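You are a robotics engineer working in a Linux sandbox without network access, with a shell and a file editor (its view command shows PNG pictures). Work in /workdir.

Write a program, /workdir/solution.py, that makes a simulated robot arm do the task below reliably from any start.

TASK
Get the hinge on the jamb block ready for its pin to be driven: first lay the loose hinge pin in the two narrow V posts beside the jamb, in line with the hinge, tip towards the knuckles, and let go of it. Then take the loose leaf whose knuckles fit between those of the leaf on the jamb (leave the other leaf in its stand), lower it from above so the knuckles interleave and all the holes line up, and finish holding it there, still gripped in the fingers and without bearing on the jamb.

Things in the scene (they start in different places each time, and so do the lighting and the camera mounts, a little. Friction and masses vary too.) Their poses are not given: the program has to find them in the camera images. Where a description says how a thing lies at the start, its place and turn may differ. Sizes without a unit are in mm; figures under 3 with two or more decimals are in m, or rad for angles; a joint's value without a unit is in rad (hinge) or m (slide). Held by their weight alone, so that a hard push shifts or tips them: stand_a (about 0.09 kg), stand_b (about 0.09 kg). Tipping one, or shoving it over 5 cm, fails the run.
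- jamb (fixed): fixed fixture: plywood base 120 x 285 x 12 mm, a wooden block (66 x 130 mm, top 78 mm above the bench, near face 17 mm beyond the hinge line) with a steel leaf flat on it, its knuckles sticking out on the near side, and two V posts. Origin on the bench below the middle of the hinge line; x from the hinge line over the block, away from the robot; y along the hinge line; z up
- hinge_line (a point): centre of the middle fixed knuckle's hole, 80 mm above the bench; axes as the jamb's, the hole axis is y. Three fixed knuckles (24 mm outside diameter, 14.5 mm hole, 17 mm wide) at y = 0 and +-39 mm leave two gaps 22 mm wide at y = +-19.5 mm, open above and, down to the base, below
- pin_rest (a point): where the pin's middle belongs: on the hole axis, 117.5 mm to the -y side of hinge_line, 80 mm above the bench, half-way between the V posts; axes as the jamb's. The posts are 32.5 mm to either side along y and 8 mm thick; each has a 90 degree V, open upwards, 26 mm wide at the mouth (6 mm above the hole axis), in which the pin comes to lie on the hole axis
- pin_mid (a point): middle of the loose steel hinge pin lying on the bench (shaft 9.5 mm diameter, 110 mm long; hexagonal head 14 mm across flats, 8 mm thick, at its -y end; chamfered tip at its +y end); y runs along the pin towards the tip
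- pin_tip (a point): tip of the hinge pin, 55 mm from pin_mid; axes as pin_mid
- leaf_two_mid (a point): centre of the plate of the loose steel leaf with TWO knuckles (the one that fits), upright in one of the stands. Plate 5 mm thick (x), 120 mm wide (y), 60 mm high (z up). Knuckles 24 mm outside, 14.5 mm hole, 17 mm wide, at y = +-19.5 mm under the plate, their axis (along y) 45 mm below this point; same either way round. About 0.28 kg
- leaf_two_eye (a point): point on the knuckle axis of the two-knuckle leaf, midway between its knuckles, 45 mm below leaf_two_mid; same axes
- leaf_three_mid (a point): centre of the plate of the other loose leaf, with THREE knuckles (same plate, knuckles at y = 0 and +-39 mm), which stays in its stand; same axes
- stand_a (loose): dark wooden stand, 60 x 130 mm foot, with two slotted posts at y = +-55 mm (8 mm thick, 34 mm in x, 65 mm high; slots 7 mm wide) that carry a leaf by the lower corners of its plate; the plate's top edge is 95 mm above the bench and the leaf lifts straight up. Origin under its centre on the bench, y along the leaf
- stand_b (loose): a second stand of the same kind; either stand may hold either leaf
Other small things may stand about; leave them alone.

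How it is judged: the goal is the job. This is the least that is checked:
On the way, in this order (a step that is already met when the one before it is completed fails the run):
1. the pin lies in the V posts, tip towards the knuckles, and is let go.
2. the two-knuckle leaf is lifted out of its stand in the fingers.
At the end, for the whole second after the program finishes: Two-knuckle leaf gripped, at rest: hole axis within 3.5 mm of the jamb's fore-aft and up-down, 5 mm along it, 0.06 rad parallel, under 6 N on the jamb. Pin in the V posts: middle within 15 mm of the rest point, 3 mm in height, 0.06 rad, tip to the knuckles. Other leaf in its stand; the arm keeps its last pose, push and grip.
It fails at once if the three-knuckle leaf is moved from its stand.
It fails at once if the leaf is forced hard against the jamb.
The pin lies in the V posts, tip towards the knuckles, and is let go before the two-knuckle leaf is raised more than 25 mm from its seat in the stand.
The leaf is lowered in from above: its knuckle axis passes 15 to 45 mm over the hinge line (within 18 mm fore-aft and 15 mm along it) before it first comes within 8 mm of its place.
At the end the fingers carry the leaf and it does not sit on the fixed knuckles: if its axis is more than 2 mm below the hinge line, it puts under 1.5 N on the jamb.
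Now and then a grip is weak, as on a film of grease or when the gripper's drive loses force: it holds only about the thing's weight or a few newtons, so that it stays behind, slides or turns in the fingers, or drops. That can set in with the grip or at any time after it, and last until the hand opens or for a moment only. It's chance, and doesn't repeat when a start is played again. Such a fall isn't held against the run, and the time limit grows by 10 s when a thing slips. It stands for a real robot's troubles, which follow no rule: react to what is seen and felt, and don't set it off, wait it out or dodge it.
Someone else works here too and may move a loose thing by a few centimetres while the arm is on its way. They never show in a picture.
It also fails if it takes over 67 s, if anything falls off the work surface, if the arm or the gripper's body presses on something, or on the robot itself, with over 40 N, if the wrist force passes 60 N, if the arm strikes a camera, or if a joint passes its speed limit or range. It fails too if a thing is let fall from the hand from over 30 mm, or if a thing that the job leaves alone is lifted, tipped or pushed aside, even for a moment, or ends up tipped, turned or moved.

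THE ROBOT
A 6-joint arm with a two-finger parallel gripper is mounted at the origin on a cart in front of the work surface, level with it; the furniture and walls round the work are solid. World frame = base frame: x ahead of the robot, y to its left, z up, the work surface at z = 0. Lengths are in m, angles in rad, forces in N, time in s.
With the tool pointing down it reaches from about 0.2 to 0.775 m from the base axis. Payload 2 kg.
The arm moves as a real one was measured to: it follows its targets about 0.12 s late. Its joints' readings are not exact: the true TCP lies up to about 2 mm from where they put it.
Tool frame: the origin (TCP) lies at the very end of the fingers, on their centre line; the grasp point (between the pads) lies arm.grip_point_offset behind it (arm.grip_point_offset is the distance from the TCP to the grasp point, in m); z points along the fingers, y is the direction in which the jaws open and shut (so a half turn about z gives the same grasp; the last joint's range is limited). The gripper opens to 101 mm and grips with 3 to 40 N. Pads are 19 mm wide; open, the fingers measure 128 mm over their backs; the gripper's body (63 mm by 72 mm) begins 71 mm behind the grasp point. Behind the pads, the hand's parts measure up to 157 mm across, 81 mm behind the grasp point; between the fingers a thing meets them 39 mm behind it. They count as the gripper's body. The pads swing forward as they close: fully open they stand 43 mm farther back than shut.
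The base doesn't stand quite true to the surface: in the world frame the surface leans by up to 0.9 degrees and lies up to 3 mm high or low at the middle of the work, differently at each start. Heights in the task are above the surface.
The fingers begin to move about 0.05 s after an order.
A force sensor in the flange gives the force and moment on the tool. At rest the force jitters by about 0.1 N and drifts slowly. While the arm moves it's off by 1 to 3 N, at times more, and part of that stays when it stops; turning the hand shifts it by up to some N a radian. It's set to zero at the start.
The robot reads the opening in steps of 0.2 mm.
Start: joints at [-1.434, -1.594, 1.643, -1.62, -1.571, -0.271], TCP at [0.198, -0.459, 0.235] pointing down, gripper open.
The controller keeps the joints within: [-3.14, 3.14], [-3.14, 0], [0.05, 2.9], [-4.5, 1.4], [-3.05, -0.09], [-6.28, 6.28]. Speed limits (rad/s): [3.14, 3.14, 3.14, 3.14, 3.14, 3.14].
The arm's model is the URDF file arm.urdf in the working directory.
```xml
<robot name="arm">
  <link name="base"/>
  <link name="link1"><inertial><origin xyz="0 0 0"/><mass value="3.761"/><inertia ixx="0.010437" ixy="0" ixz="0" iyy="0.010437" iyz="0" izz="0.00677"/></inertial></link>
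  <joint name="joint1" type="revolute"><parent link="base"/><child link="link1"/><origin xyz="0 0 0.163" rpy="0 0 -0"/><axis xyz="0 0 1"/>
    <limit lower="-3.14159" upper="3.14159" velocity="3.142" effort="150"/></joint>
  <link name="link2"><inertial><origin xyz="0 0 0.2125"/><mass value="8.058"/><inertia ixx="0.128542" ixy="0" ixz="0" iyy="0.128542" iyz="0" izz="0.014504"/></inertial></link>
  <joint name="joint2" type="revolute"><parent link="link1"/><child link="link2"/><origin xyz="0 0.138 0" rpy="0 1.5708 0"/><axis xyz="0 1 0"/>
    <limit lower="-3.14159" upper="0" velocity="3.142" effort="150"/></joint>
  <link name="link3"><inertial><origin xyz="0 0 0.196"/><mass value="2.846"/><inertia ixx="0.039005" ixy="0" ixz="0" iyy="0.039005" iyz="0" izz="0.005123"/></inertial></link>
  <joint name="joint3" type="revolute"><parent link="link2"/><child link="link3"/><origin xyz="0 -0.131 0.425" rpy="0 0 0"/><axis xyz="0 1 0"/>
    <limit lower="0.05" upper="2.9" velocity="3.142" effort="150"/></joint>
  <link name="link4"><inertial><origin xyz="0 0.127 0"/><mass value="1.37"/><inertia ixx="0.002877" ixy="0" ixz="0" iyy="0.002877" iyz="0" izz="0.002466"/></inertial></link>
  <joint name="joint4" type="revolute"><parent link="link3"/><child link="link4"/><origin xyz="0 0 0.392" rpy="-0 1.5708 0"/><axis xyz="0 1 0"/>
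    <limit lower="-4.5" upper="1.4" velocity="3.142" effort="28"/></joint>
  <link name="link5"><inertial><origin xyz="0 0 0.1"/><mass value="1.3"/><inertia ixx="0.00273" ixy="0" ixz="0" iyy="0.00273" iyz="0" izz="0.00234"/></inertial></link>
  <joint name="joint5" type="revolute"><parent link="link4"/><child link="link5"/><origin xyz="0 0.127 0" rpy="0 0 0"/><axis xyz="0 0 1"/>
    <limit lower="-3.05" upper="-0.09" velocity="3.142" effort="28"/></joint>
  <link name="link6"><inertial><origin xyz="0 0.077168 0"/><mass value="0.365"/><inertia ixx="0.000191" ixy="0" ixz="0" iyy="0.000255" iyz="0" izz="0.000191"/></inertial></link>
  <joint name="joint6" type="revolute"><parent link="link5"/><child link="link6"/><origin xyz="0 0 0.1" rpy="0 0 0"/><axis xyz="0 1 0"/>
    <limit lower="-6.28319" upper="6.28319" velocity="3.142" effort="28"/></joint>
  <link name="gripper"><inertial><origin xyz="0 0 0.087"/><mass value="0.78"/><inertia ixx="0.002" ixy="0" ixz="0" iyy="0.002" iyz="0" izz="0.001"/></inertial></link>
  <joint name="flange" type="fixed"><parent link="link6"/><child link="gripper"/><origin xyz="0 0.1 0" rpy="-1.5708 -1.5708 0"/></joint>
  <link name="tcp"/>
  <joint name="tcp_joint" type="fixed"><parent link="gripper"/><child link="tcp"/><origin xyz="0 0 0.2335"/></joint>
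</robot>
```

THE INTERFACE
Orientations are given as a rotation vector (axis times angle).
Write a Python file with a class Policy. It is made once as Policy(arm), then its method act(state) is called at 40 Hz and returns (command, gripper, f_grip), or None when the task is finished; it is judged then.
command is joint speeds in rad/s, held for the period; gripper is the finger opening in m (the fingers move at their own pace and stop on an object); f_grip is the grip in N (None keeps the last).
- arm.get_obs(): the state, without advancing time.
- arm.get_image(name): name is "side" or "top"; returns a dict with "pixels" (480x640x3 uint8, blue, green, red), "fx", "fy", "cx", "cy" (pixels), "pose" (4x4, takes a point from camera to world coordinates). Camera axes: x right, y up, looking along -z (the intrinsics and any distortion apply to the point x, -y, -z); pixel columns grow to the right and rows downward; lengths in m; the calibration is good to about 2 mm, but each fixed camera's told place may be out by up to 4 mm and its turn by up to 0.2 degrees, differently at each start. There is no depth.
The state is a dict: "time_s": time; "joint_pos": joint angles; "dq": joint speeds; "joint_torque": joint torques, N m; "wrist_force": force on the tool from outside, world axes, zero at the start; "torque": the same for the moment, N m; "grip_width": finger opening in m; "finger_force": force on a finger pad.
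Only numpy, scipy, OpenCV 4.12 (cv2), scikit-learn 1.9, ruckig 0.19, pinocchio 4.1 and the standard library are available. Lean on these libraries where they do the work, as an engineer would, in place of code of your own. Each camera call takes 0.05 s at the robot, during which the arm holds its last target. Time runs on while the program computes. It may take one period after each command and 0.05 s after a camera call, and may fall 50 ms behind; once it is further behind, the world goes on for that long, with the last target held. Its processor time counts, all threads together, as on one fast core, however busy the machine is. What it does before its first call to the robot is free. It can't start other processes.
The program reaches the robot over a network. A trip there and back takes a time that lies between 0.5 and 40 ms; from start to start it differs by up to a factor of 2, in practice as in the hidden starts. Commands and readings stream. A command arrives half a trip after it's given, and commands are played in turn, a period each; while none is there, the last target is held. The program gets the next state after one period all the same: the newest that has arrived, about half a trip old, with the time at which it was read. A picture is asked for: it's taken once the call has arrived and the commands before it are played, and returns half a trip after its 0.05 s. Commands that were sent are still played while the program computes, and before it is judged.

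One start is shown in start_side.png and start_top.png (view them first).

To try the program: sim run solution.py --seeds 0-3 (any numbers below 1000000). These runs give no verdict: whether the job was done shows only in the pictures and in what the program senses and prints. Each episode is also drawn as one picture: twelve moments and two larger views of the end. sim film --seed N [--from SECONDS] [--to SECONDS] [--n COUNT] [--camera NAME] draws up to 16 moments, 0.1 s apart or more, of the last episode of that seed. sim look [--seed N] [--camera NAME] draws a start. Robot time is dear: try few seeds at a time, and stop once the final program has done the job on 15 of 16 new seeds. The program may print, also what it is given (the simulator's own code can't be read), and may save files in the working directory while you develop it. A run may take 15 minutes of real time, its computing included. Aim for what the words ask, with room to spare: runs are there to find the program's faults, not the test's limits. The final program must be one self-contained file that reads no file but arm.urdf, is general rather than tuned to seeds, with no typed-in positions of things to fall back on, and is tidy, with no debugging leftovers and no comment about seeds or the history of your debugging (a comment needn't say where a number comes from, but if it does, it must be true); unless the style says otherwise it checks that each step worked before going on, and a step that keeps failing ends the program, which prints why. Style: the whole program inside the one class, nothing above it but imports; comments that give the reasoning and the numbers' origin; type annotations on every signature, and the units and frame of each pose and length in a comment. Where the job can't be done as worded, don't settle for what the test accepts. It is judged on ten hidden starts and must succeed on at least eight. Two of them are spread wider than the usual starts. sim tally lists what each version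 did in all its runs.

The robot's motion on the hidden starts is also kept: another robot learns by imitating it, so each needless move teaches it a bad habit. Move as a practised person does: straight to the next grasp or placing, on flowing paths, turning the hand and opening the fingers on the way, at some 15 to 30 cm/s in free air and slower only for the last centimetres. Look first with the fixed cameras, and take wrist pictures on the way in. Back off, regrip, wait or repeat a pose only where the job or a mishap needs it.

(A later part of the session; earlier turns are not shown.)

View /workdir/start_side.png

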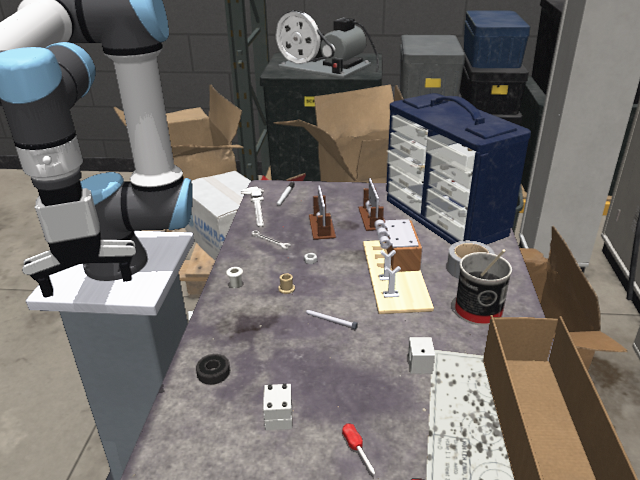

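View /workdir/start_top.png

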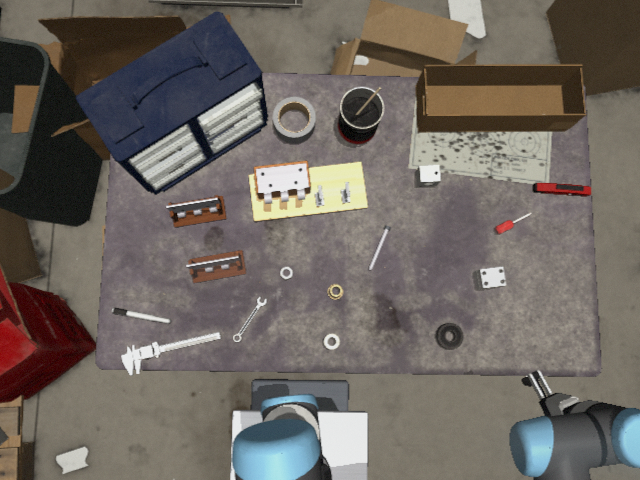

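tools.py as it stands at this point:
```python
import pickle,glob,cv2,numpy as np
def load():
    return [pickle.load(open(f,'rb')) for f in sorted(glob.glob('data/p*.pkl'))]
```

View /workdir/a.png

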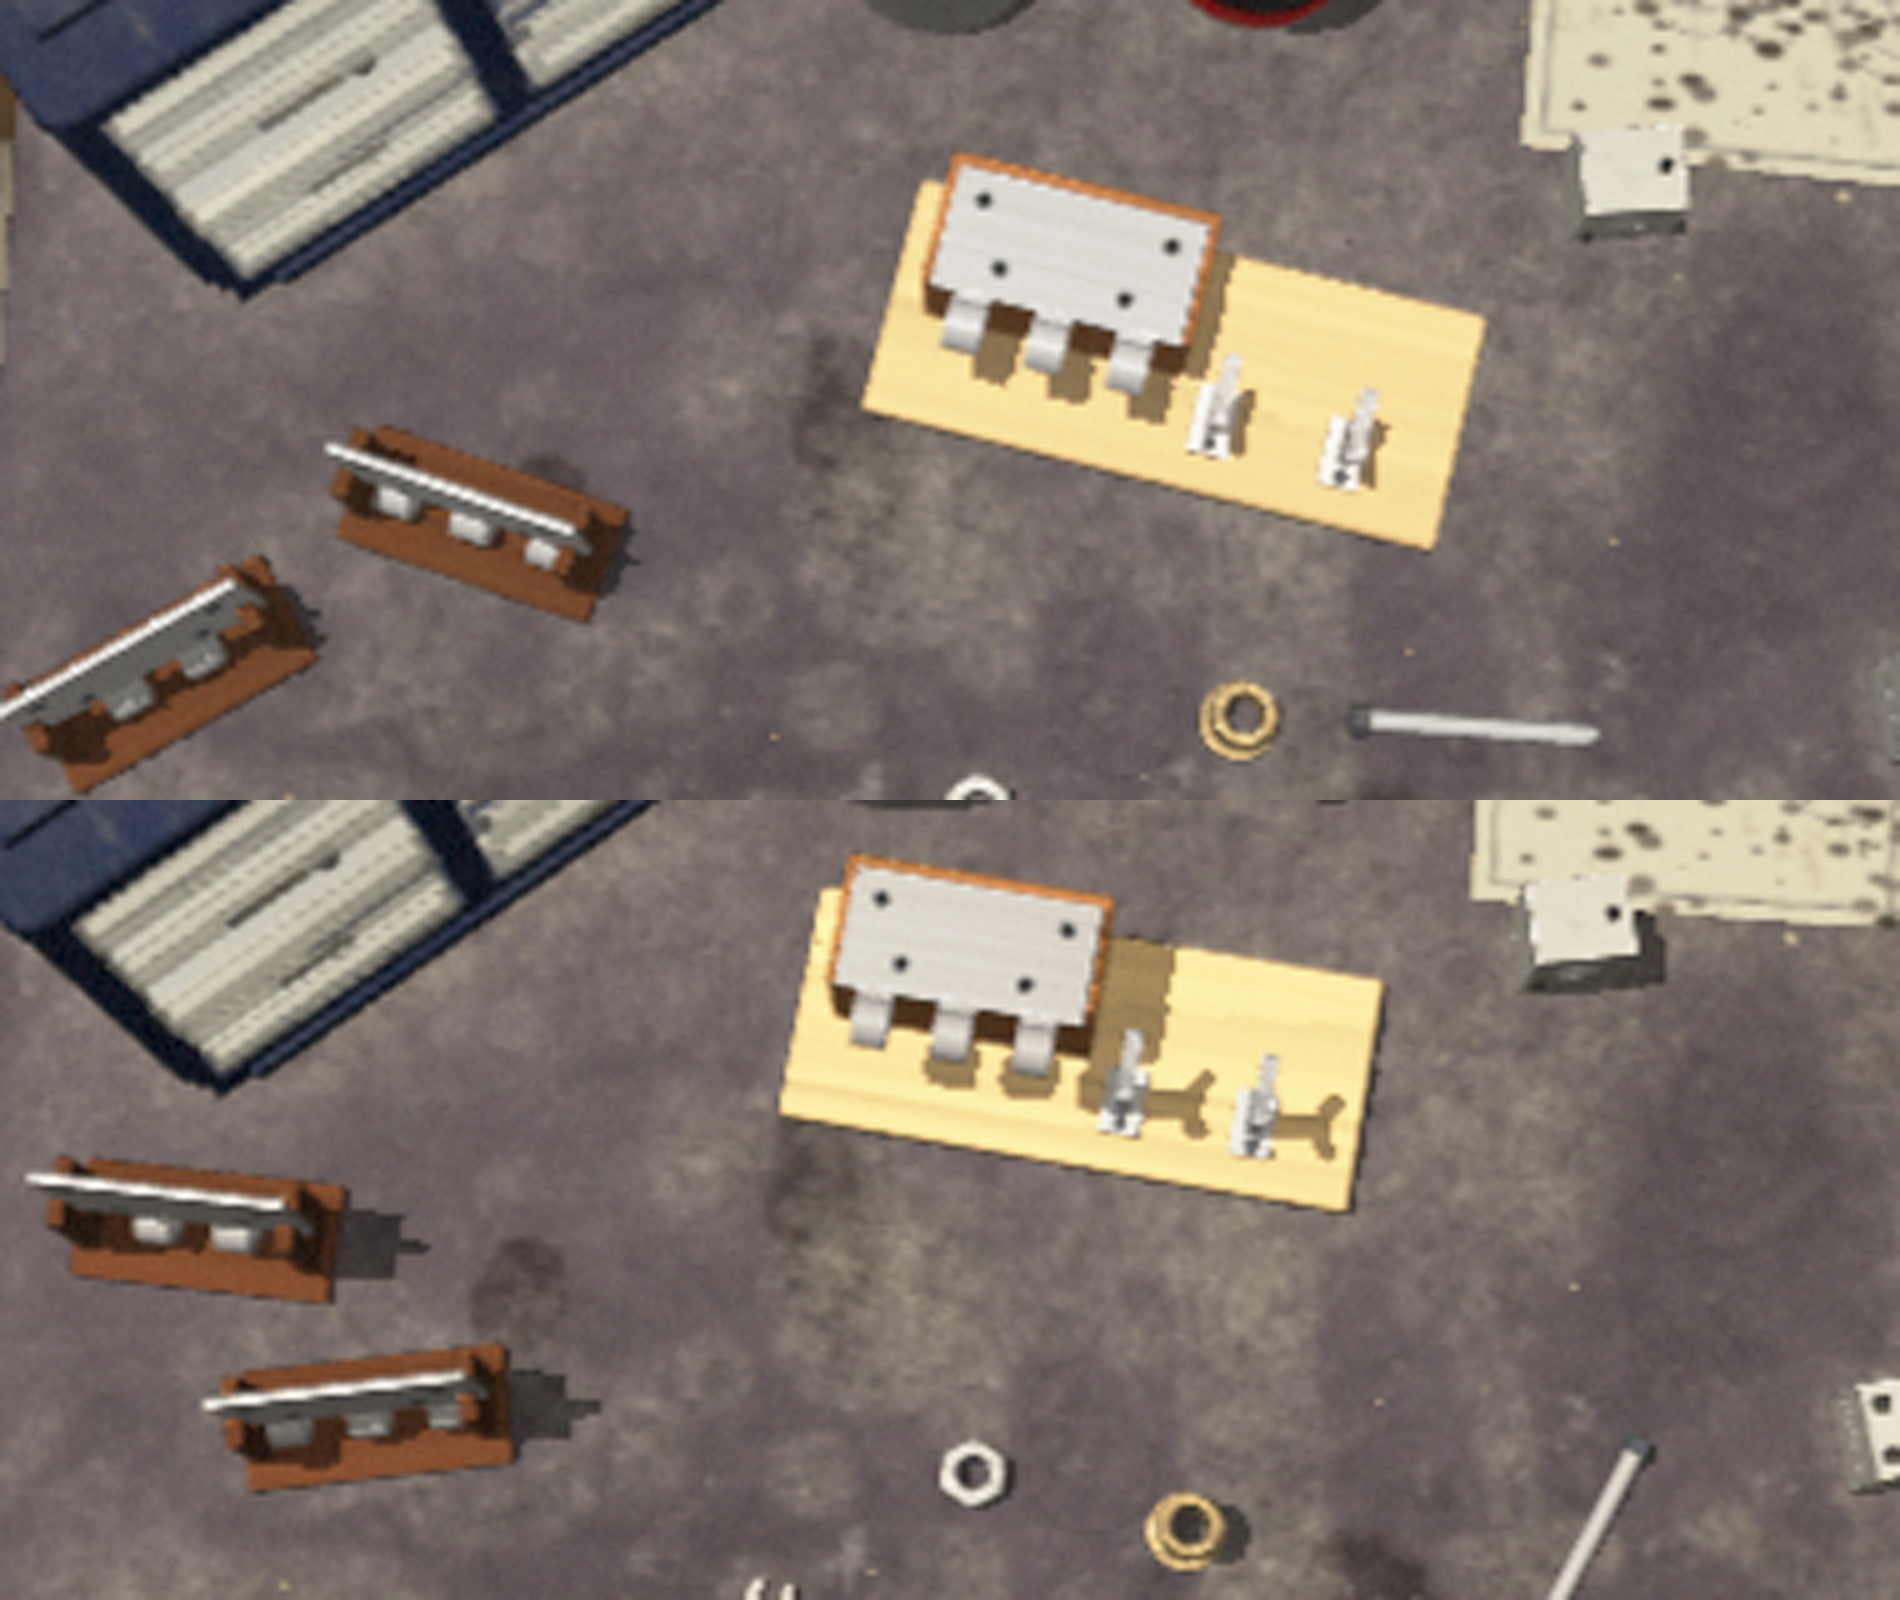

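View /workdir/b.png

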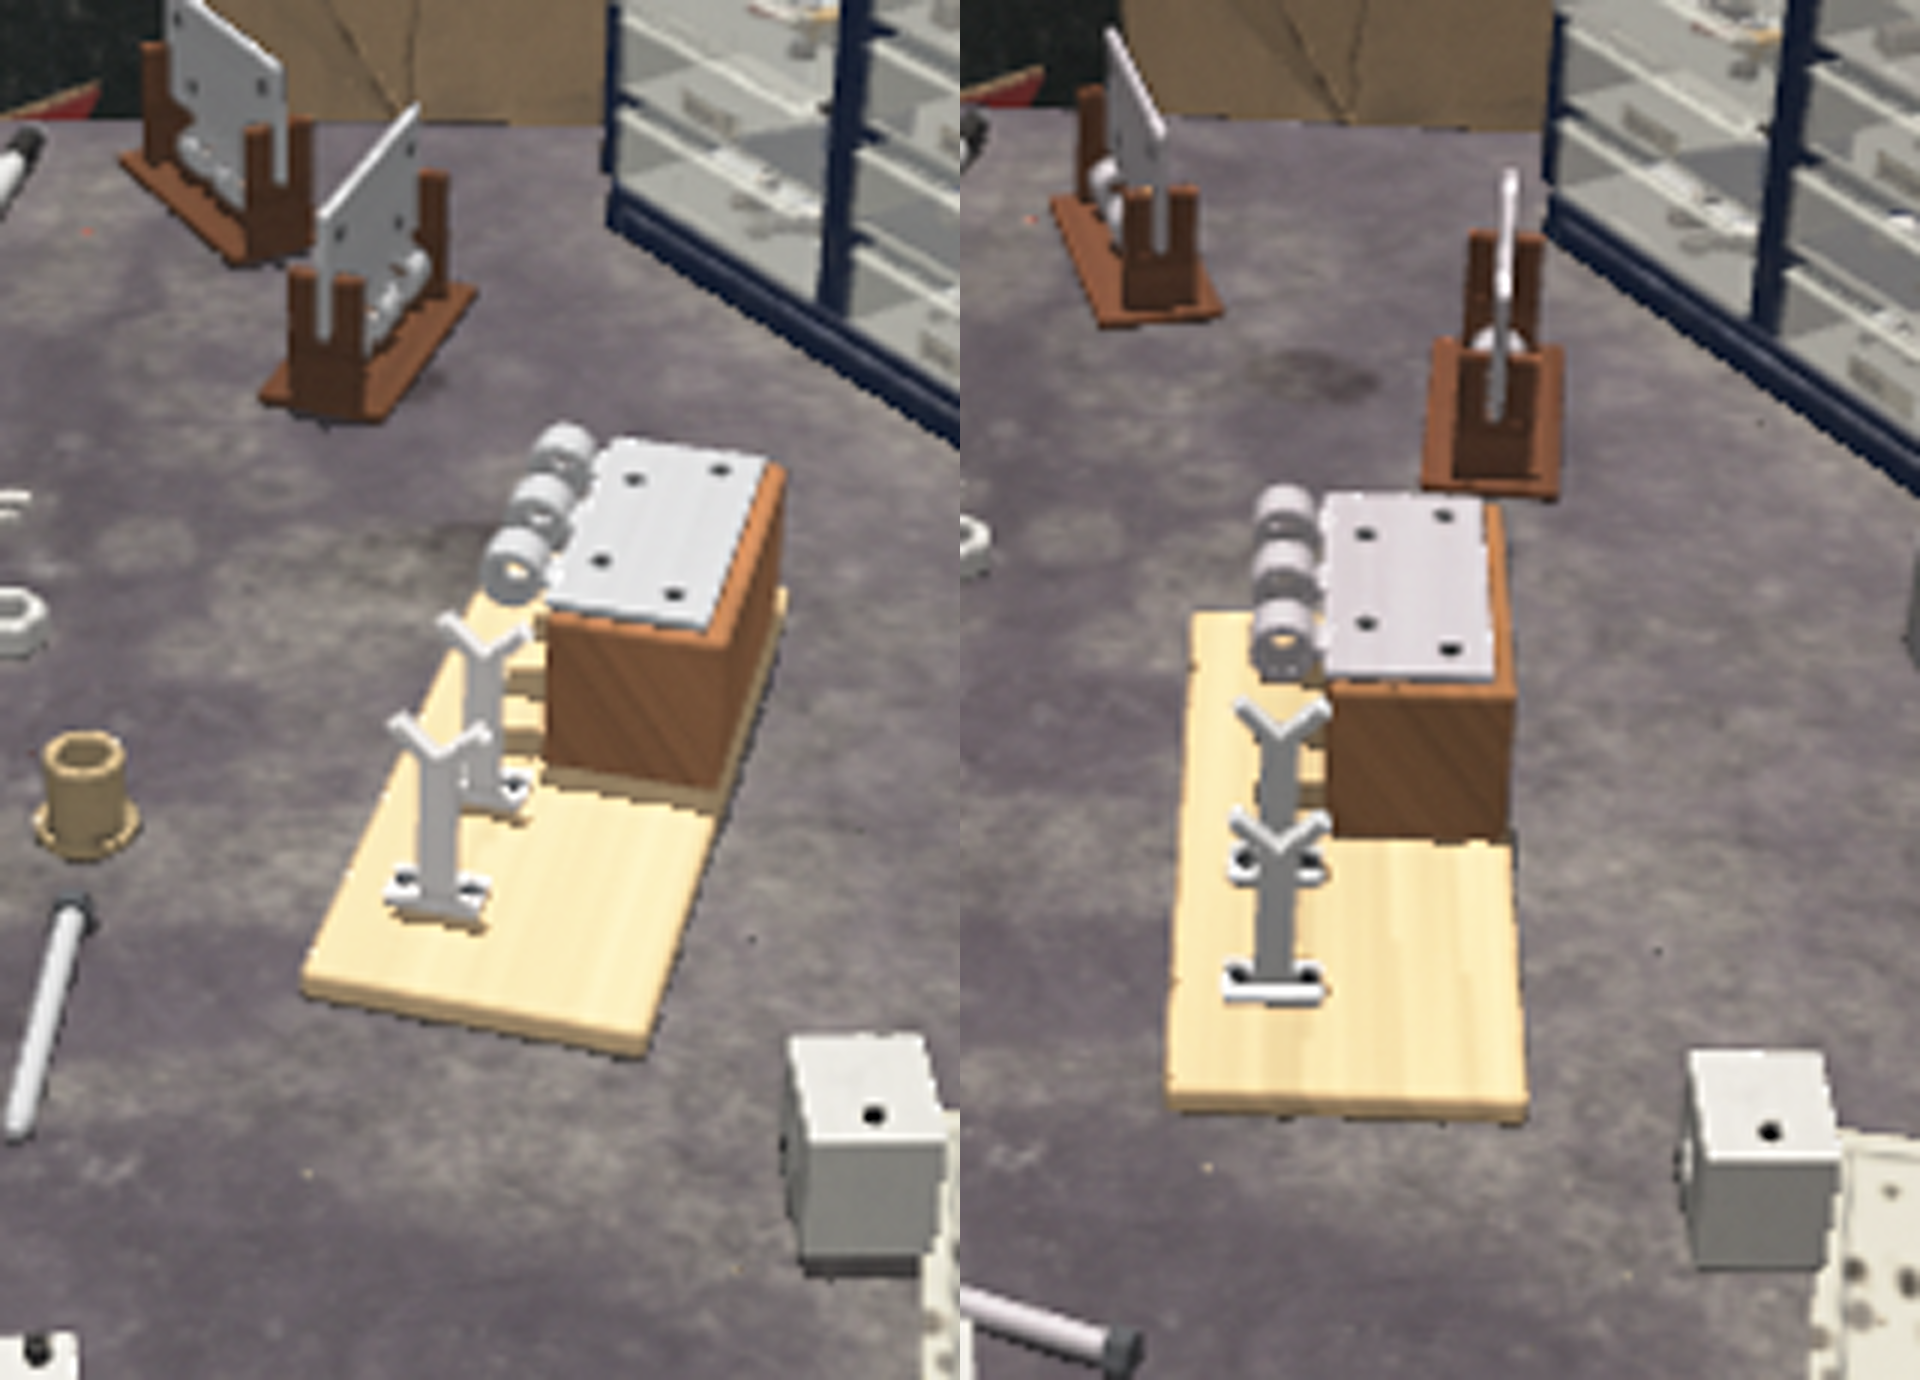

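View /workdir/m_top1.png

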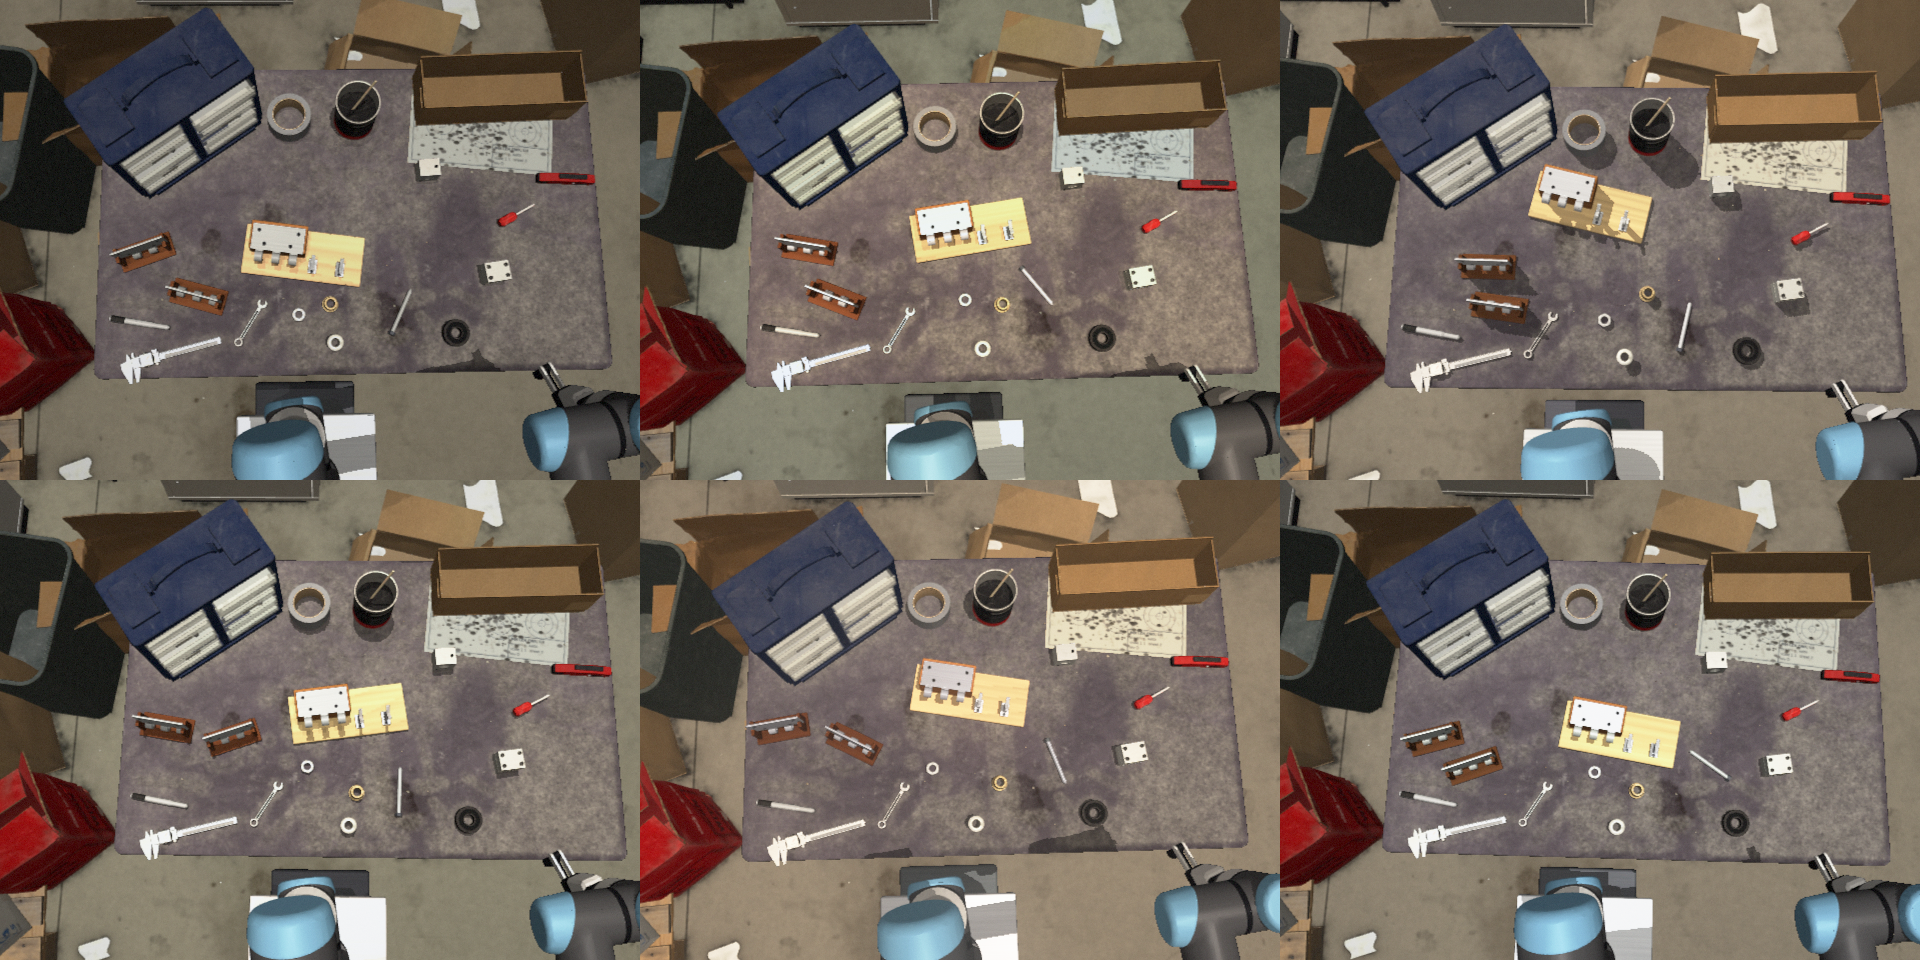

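```bash
cd /workdir; cat >> tools.py <<'E'
def proj(c,P):
    T=c['pose']; q=(P-T[:3,3])@T[:3,:3]
    return np.stack([c['cx']+c['fx']*q[...,0]/-q[...,2], c['cy']-c['fy']*q[...,1]/-q[...,2]],-1)
def back(c,uv,z):
    T=c['pose']; uv=np.asarray(uv,float)
    d=np.stack([(uv[...,0]-c['cx'])/c['fx'],-(uv[...,1]-c['cy'])/c['fy'],-np.ones(uv.shape[:-1])],-1)@T[:3,:3].T
    return T[:3,3]+d*((z-T[2,3])/d[...,2])[...,None]
def samp(c,P,interp=cv2.INTER_CUBIC):
    uv=proj(c,P).astype(np.float32); return cv2.remap(c['pixels'],uv[...,0],uv[...,1],interp)
E
cat > g1.py <<'E'
from tools import *
D=load()
acc={}
for d in D:
    c=d['top']; im=c['pixels']; hsv=cv2.cvtColor(im,cv2.COLOR_BGR2HSV)
    m=cv2.inRange(hsv,(16,70,170),(35,200,255))
    n,l,st,ce=cv2.connectedComponentsWithStats(m)
    k=[i for i in range(1,n) if 200<ce[i,0]<420 and 140<ce[i,1]<300]; k=max(k,key=lambda i:st[i,4])
    P=back(c,np.argwhere(l==k)[:,::-1],0.012)
    (x,y),(w,h),a=cv2.minAreaRect((P[:,:2]*1000).astype(np.float32))
    if w>h: a-=90;w,h=h,w
    a=np.radians(a); R=np.array([[np.cos(a),-np.sin(a),0],[np.sin(a),np.cos(a),0],[0,0,1]])
    # screws
    g=cv2.cvtColor(im,cv2.COLOR_BGR2GRAY).astype(np.float32)
    bh=cv2.morphologyEx(g,cv2.MORPH_BLACKHAT,np.ones((7,7),np.uint8))
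    n2,l2,st2,ce2=cv2.connectedComponentsWithStats((bh>90).astype(np.uint8))
    Q=(back(c,ce2,0.083)-[x/1000,y/1000,0])@R
    s=[i for i in range(1,n2) if -0.002<Q[i,0]<0.052 and 0.01<Q[i,1]<0.12 and st2[i,4]<14]
    print(round(x),round(y),round(w,1),round(h,1),round(a,3),np.median(hsv[l==k],0),(Q[s,:2]*1000).round(1).tolist())
    for z in (0.012,0.082):
        Y,X=np.meshgrid(np.arange(0.16,-0.16,-0.0002),np.arange(0.08,-0.08,-0.0002))
        acc.setdefault(z,[]).append(samp(c,np.stack([X,Y,0*X+z],-1)@R.T+[x/1000,y/1000,0]))
cv2.imwrite('a.png',np.vstack([np.mean(v,0) for v in acc.values()]))
E
python g1.py
```

View /workdir/a.png

```text
640 -87 120.4 286.0 -0.245 [ 22.  93. 247.] [[36.4, 104.3], [35.8, 14.5], [5.4, 89.2], [5.7, 29.5]]
651 -105 119.1 284.0 0.227 [ 23. 104. 247.] [[36.3, 15.1], [36.1, 104.1], [6.8, 29.8], [6.7, 89.4]]
588 -133 119.7 285.0 0.042 [ 21.  97. 244.] [[33.8, 15.2], [34.5, 104.2], [3.9, 29.2], [3.8, 89.6]]
681 -59 120.2 285.6 -0.206 [ 24.  89. 251.] [[35.9, 103.3], [35.8, 13.8], [5.2, 89.2], [5.7, 29.0]]
642 44 118.9 284.8 -0.213 [ 30.  78. 240.] [[36.0, 105.4], [36.2, 15.7], [5.8, 90.1], [6.5, 30.8]]
570 -57 119.4 284.1 -0.112 [ 26.  90. 235.] [[35.1, 103.7], [35.3, 14.7], [25.2, 119.9], [5.1, 88.4], [5.2, 29.4]]
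618 -47 118.3 284.2 -0.06 [ 19.  94. 219.] [[36.7, 105.2], [36.0, 14.9], [6.3, 90.1], [6.5, 29.8]]
524 1 118.9 285.1 -0.136 [ 23.  91. 228.] [[35.1, 104.4], [34.8, 14.0], [4.7, 89.2], [5.1, 29.2]]
603 -51 120.2 285.3 0.142 [ 26.  94. 239.] [[35.4, 15.5], [35.4, 105.2], [5.7, 30.3], [5.5, 90.5]]
653 -60 118.6 134.9 -0.234 [ 22.  99. 241.] [[35.6, 89.3], [32.0, 68.9], [16.8, 66.6], [4.9, 104.3], [3.1, 66.7]]
593 -67 118.3 285.1 0.137 [ 25.  87. 244.] [[36.5, 15.6], [35.9, 105.5], [6.2, 30.7], [6.1, 90.7]]
631 -64 120.2 284.9 -0.179 [ 22.  92. 250.] [[36.2, 104.4], [35.7, 14.4], [6.4, 89.1], [6.4, 29.2]]
540 -71 120.0 285.3 -0.163 [ 26.  84. 246.] [[33.9, 106.0], [33.8, 15.3], [4.2, 90.4], [3.6, 30.3]]
541 -11 119.7 284.5 -0.117 [ 19.  96. 240.] [[37.6, 105.3], [36.6, 14.8], [6.6, 89.9], [6.4, 30.0]]
[ WARN:0@2.085] global loadsave.cpp:1063 imwrite_ Unsupported depth image for selected encoder is fallbacked to CV_8U.
```

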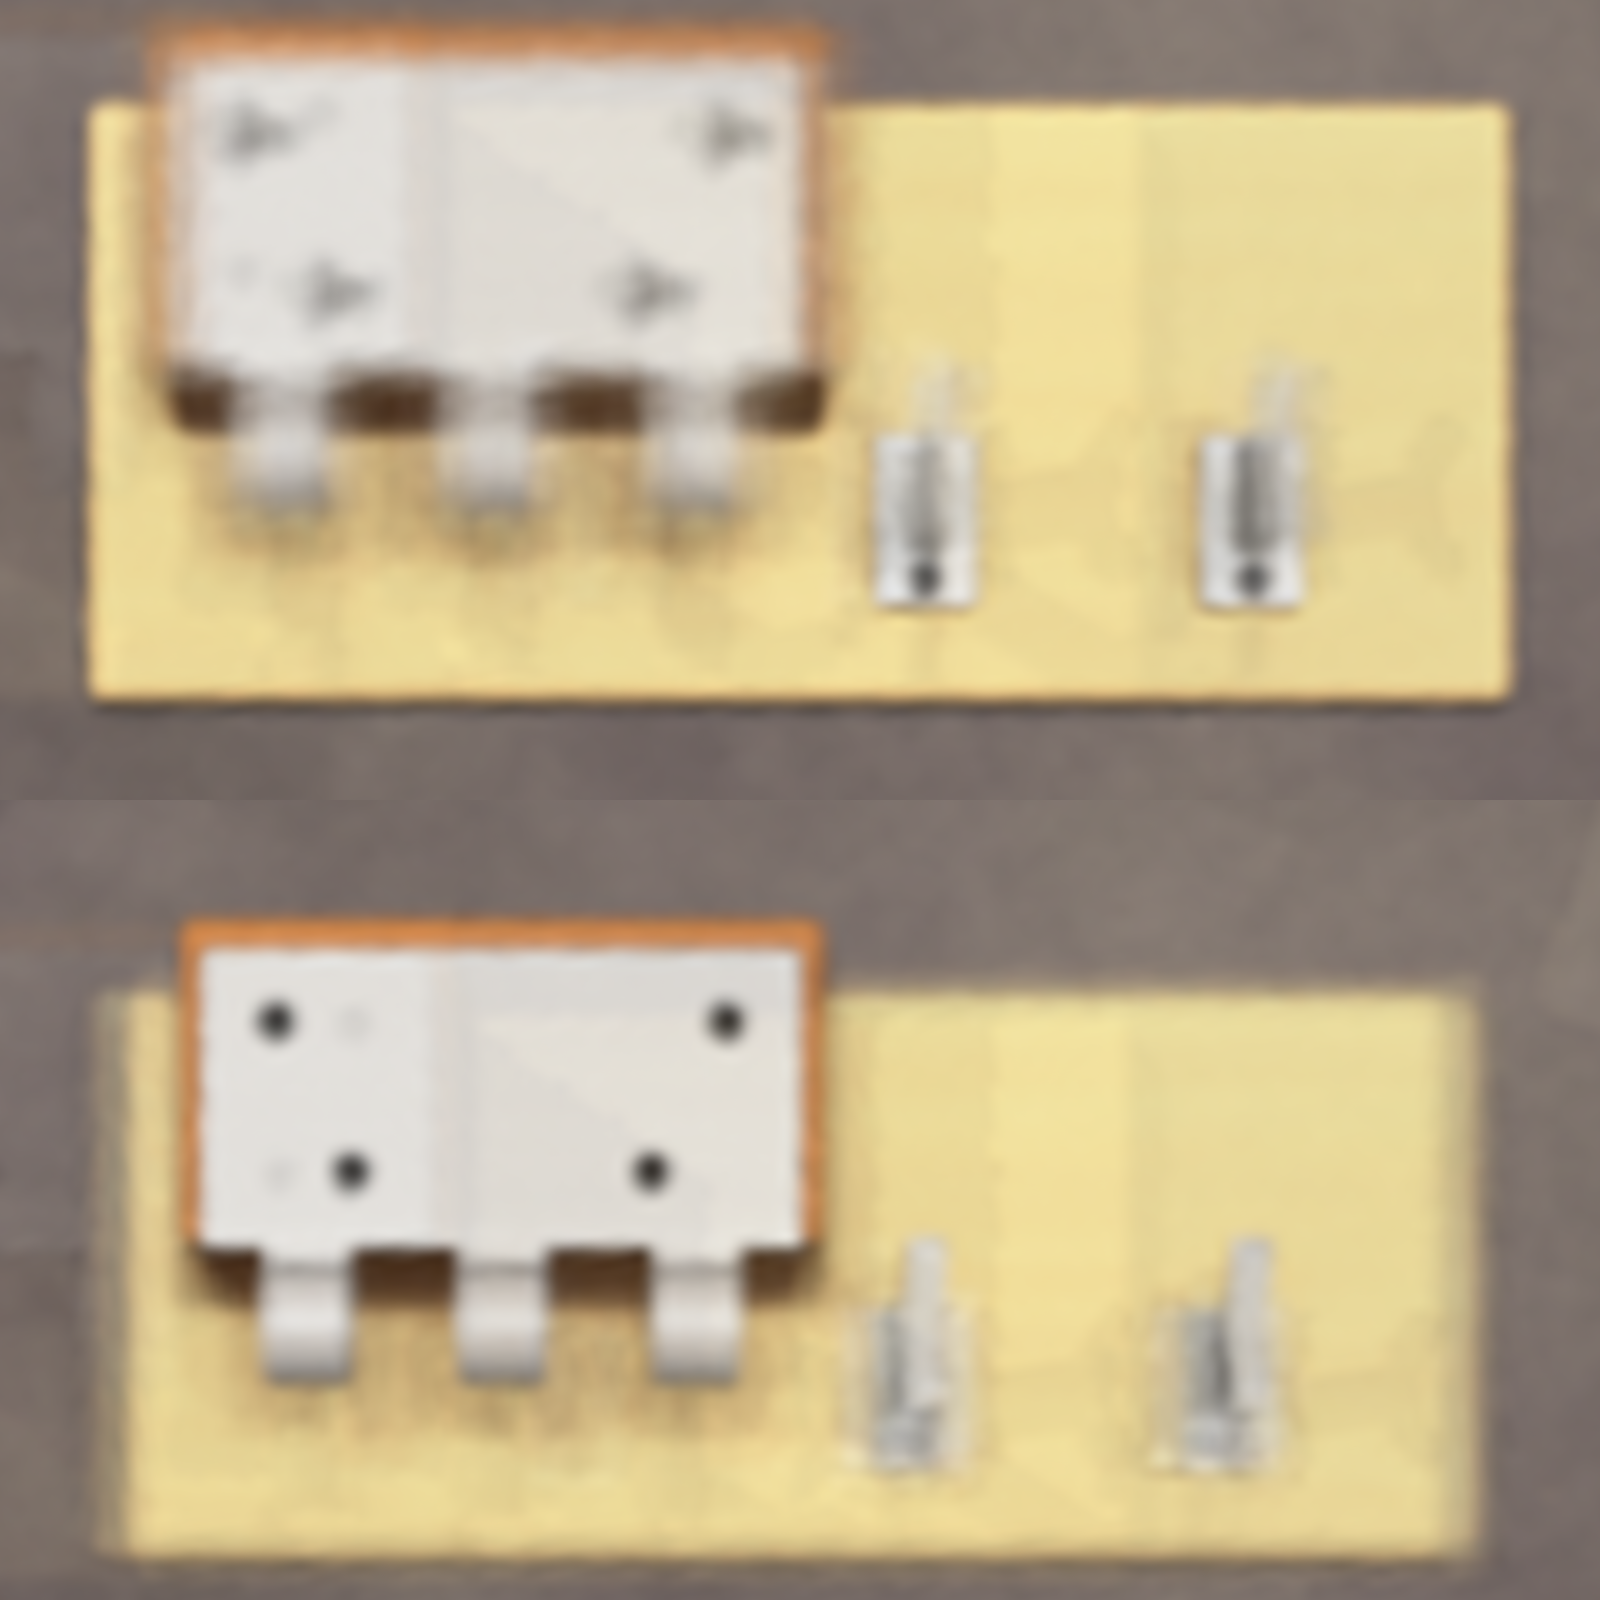

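```bash
cd /workdir; cat > g2.py <<'E'
from tools import *
D=load()
out=[]
for d in D[:12]:
    c=d['top']
    Y,X=np.meshgrid(np.arange(0.6,-0.6,-0.002),np.arange(0.85,0.2,-0.002))
    o=samp(c,np.stack([X,Y,0*X+.006],-1),cv2.INTER_LINEAR); hsv=cv2.cvtColor(o,cv2.COLOR_BGR2HSV)
    m=cv2.inRange(hsv,(5,110,30),(13,225,200)); y=cv2.inRange(hsv,(16,65,90),(35,150,255))
    o=o//2; o[m>0]=(0,255,0); o[y>0]=(255,0,255); out.append(o)
cv2.imwrite('a.png',np.vstack([np.hstack(out[i:i+3]) for i in range(0,12,3)]))
E
python g2.py
```

View /workdir/a.png

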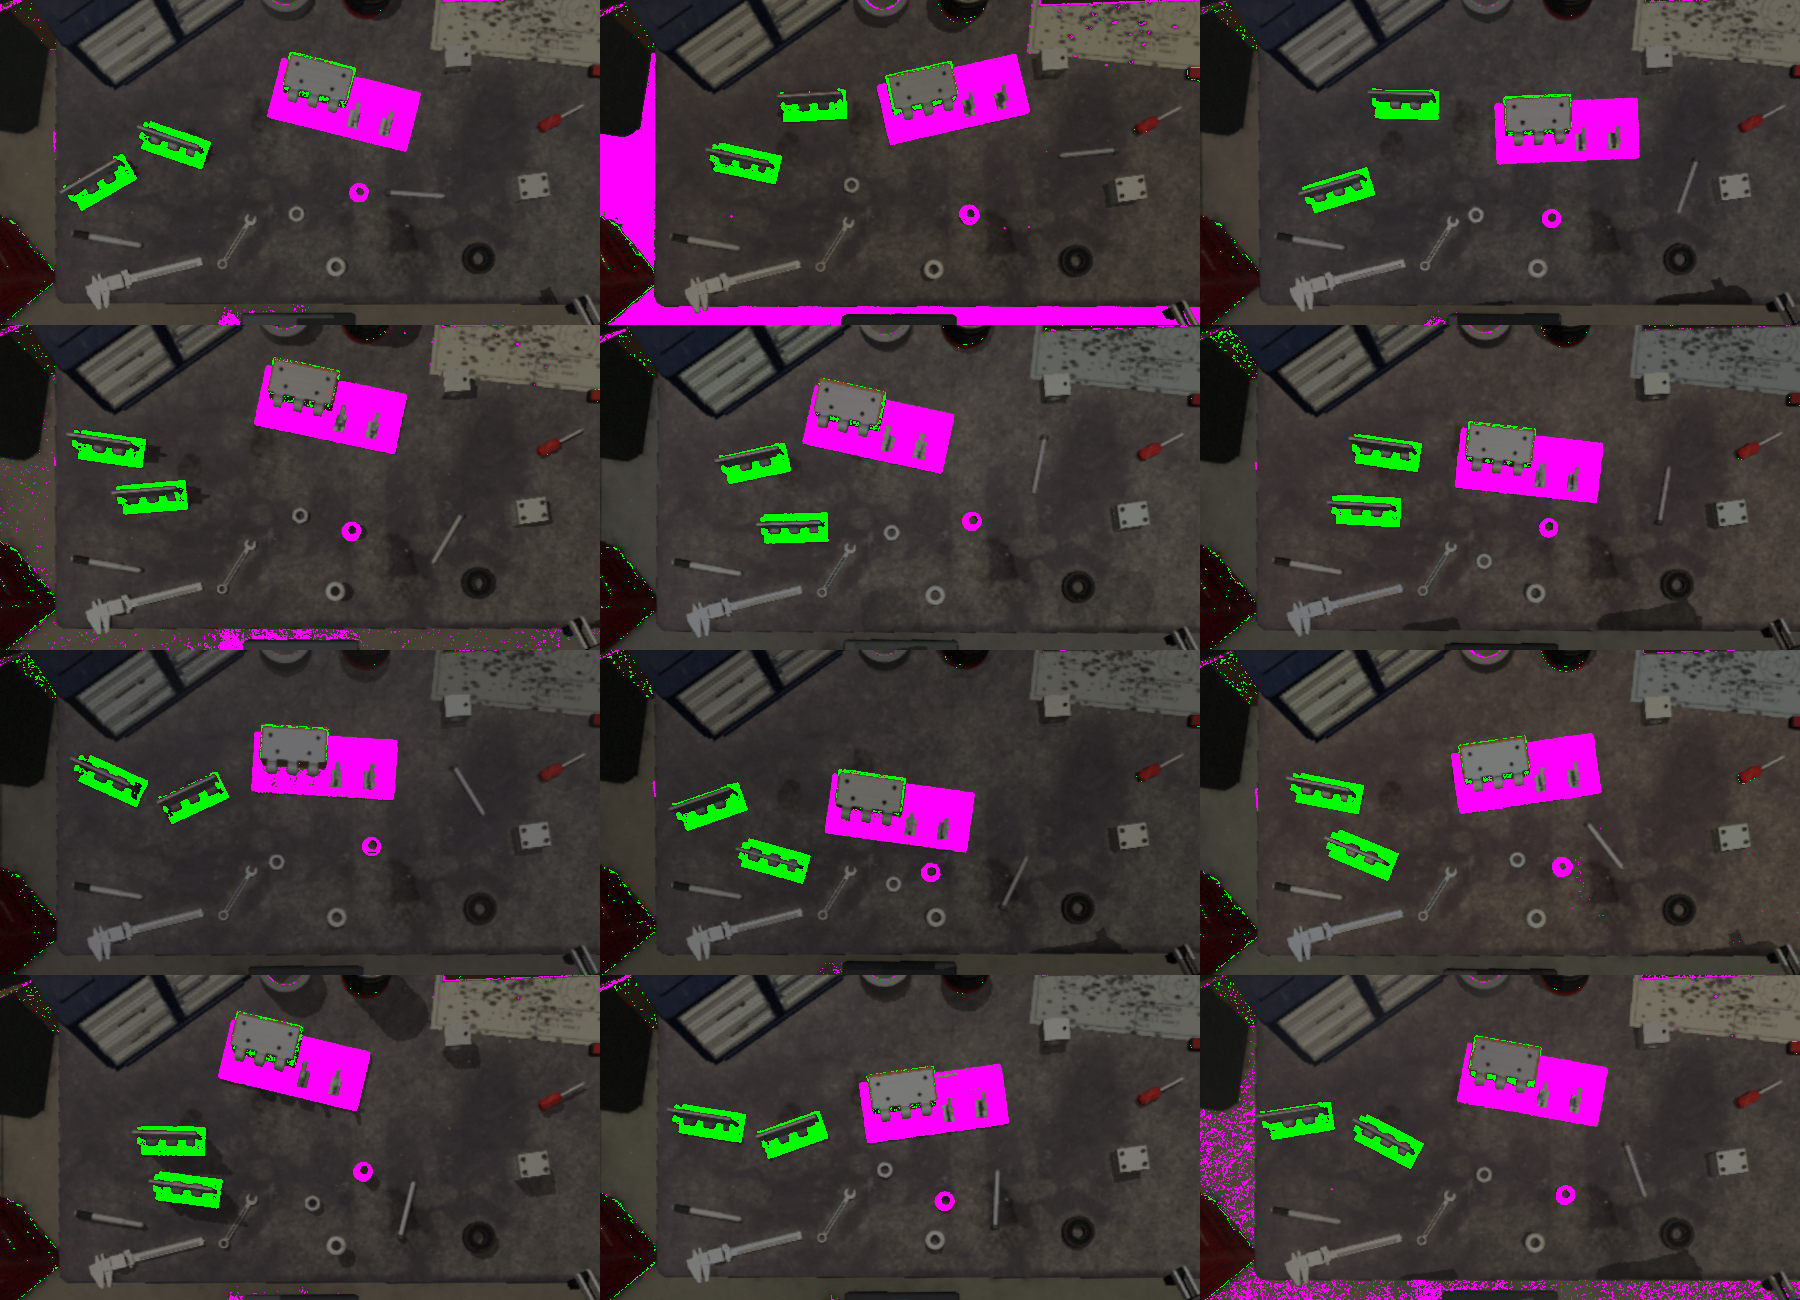

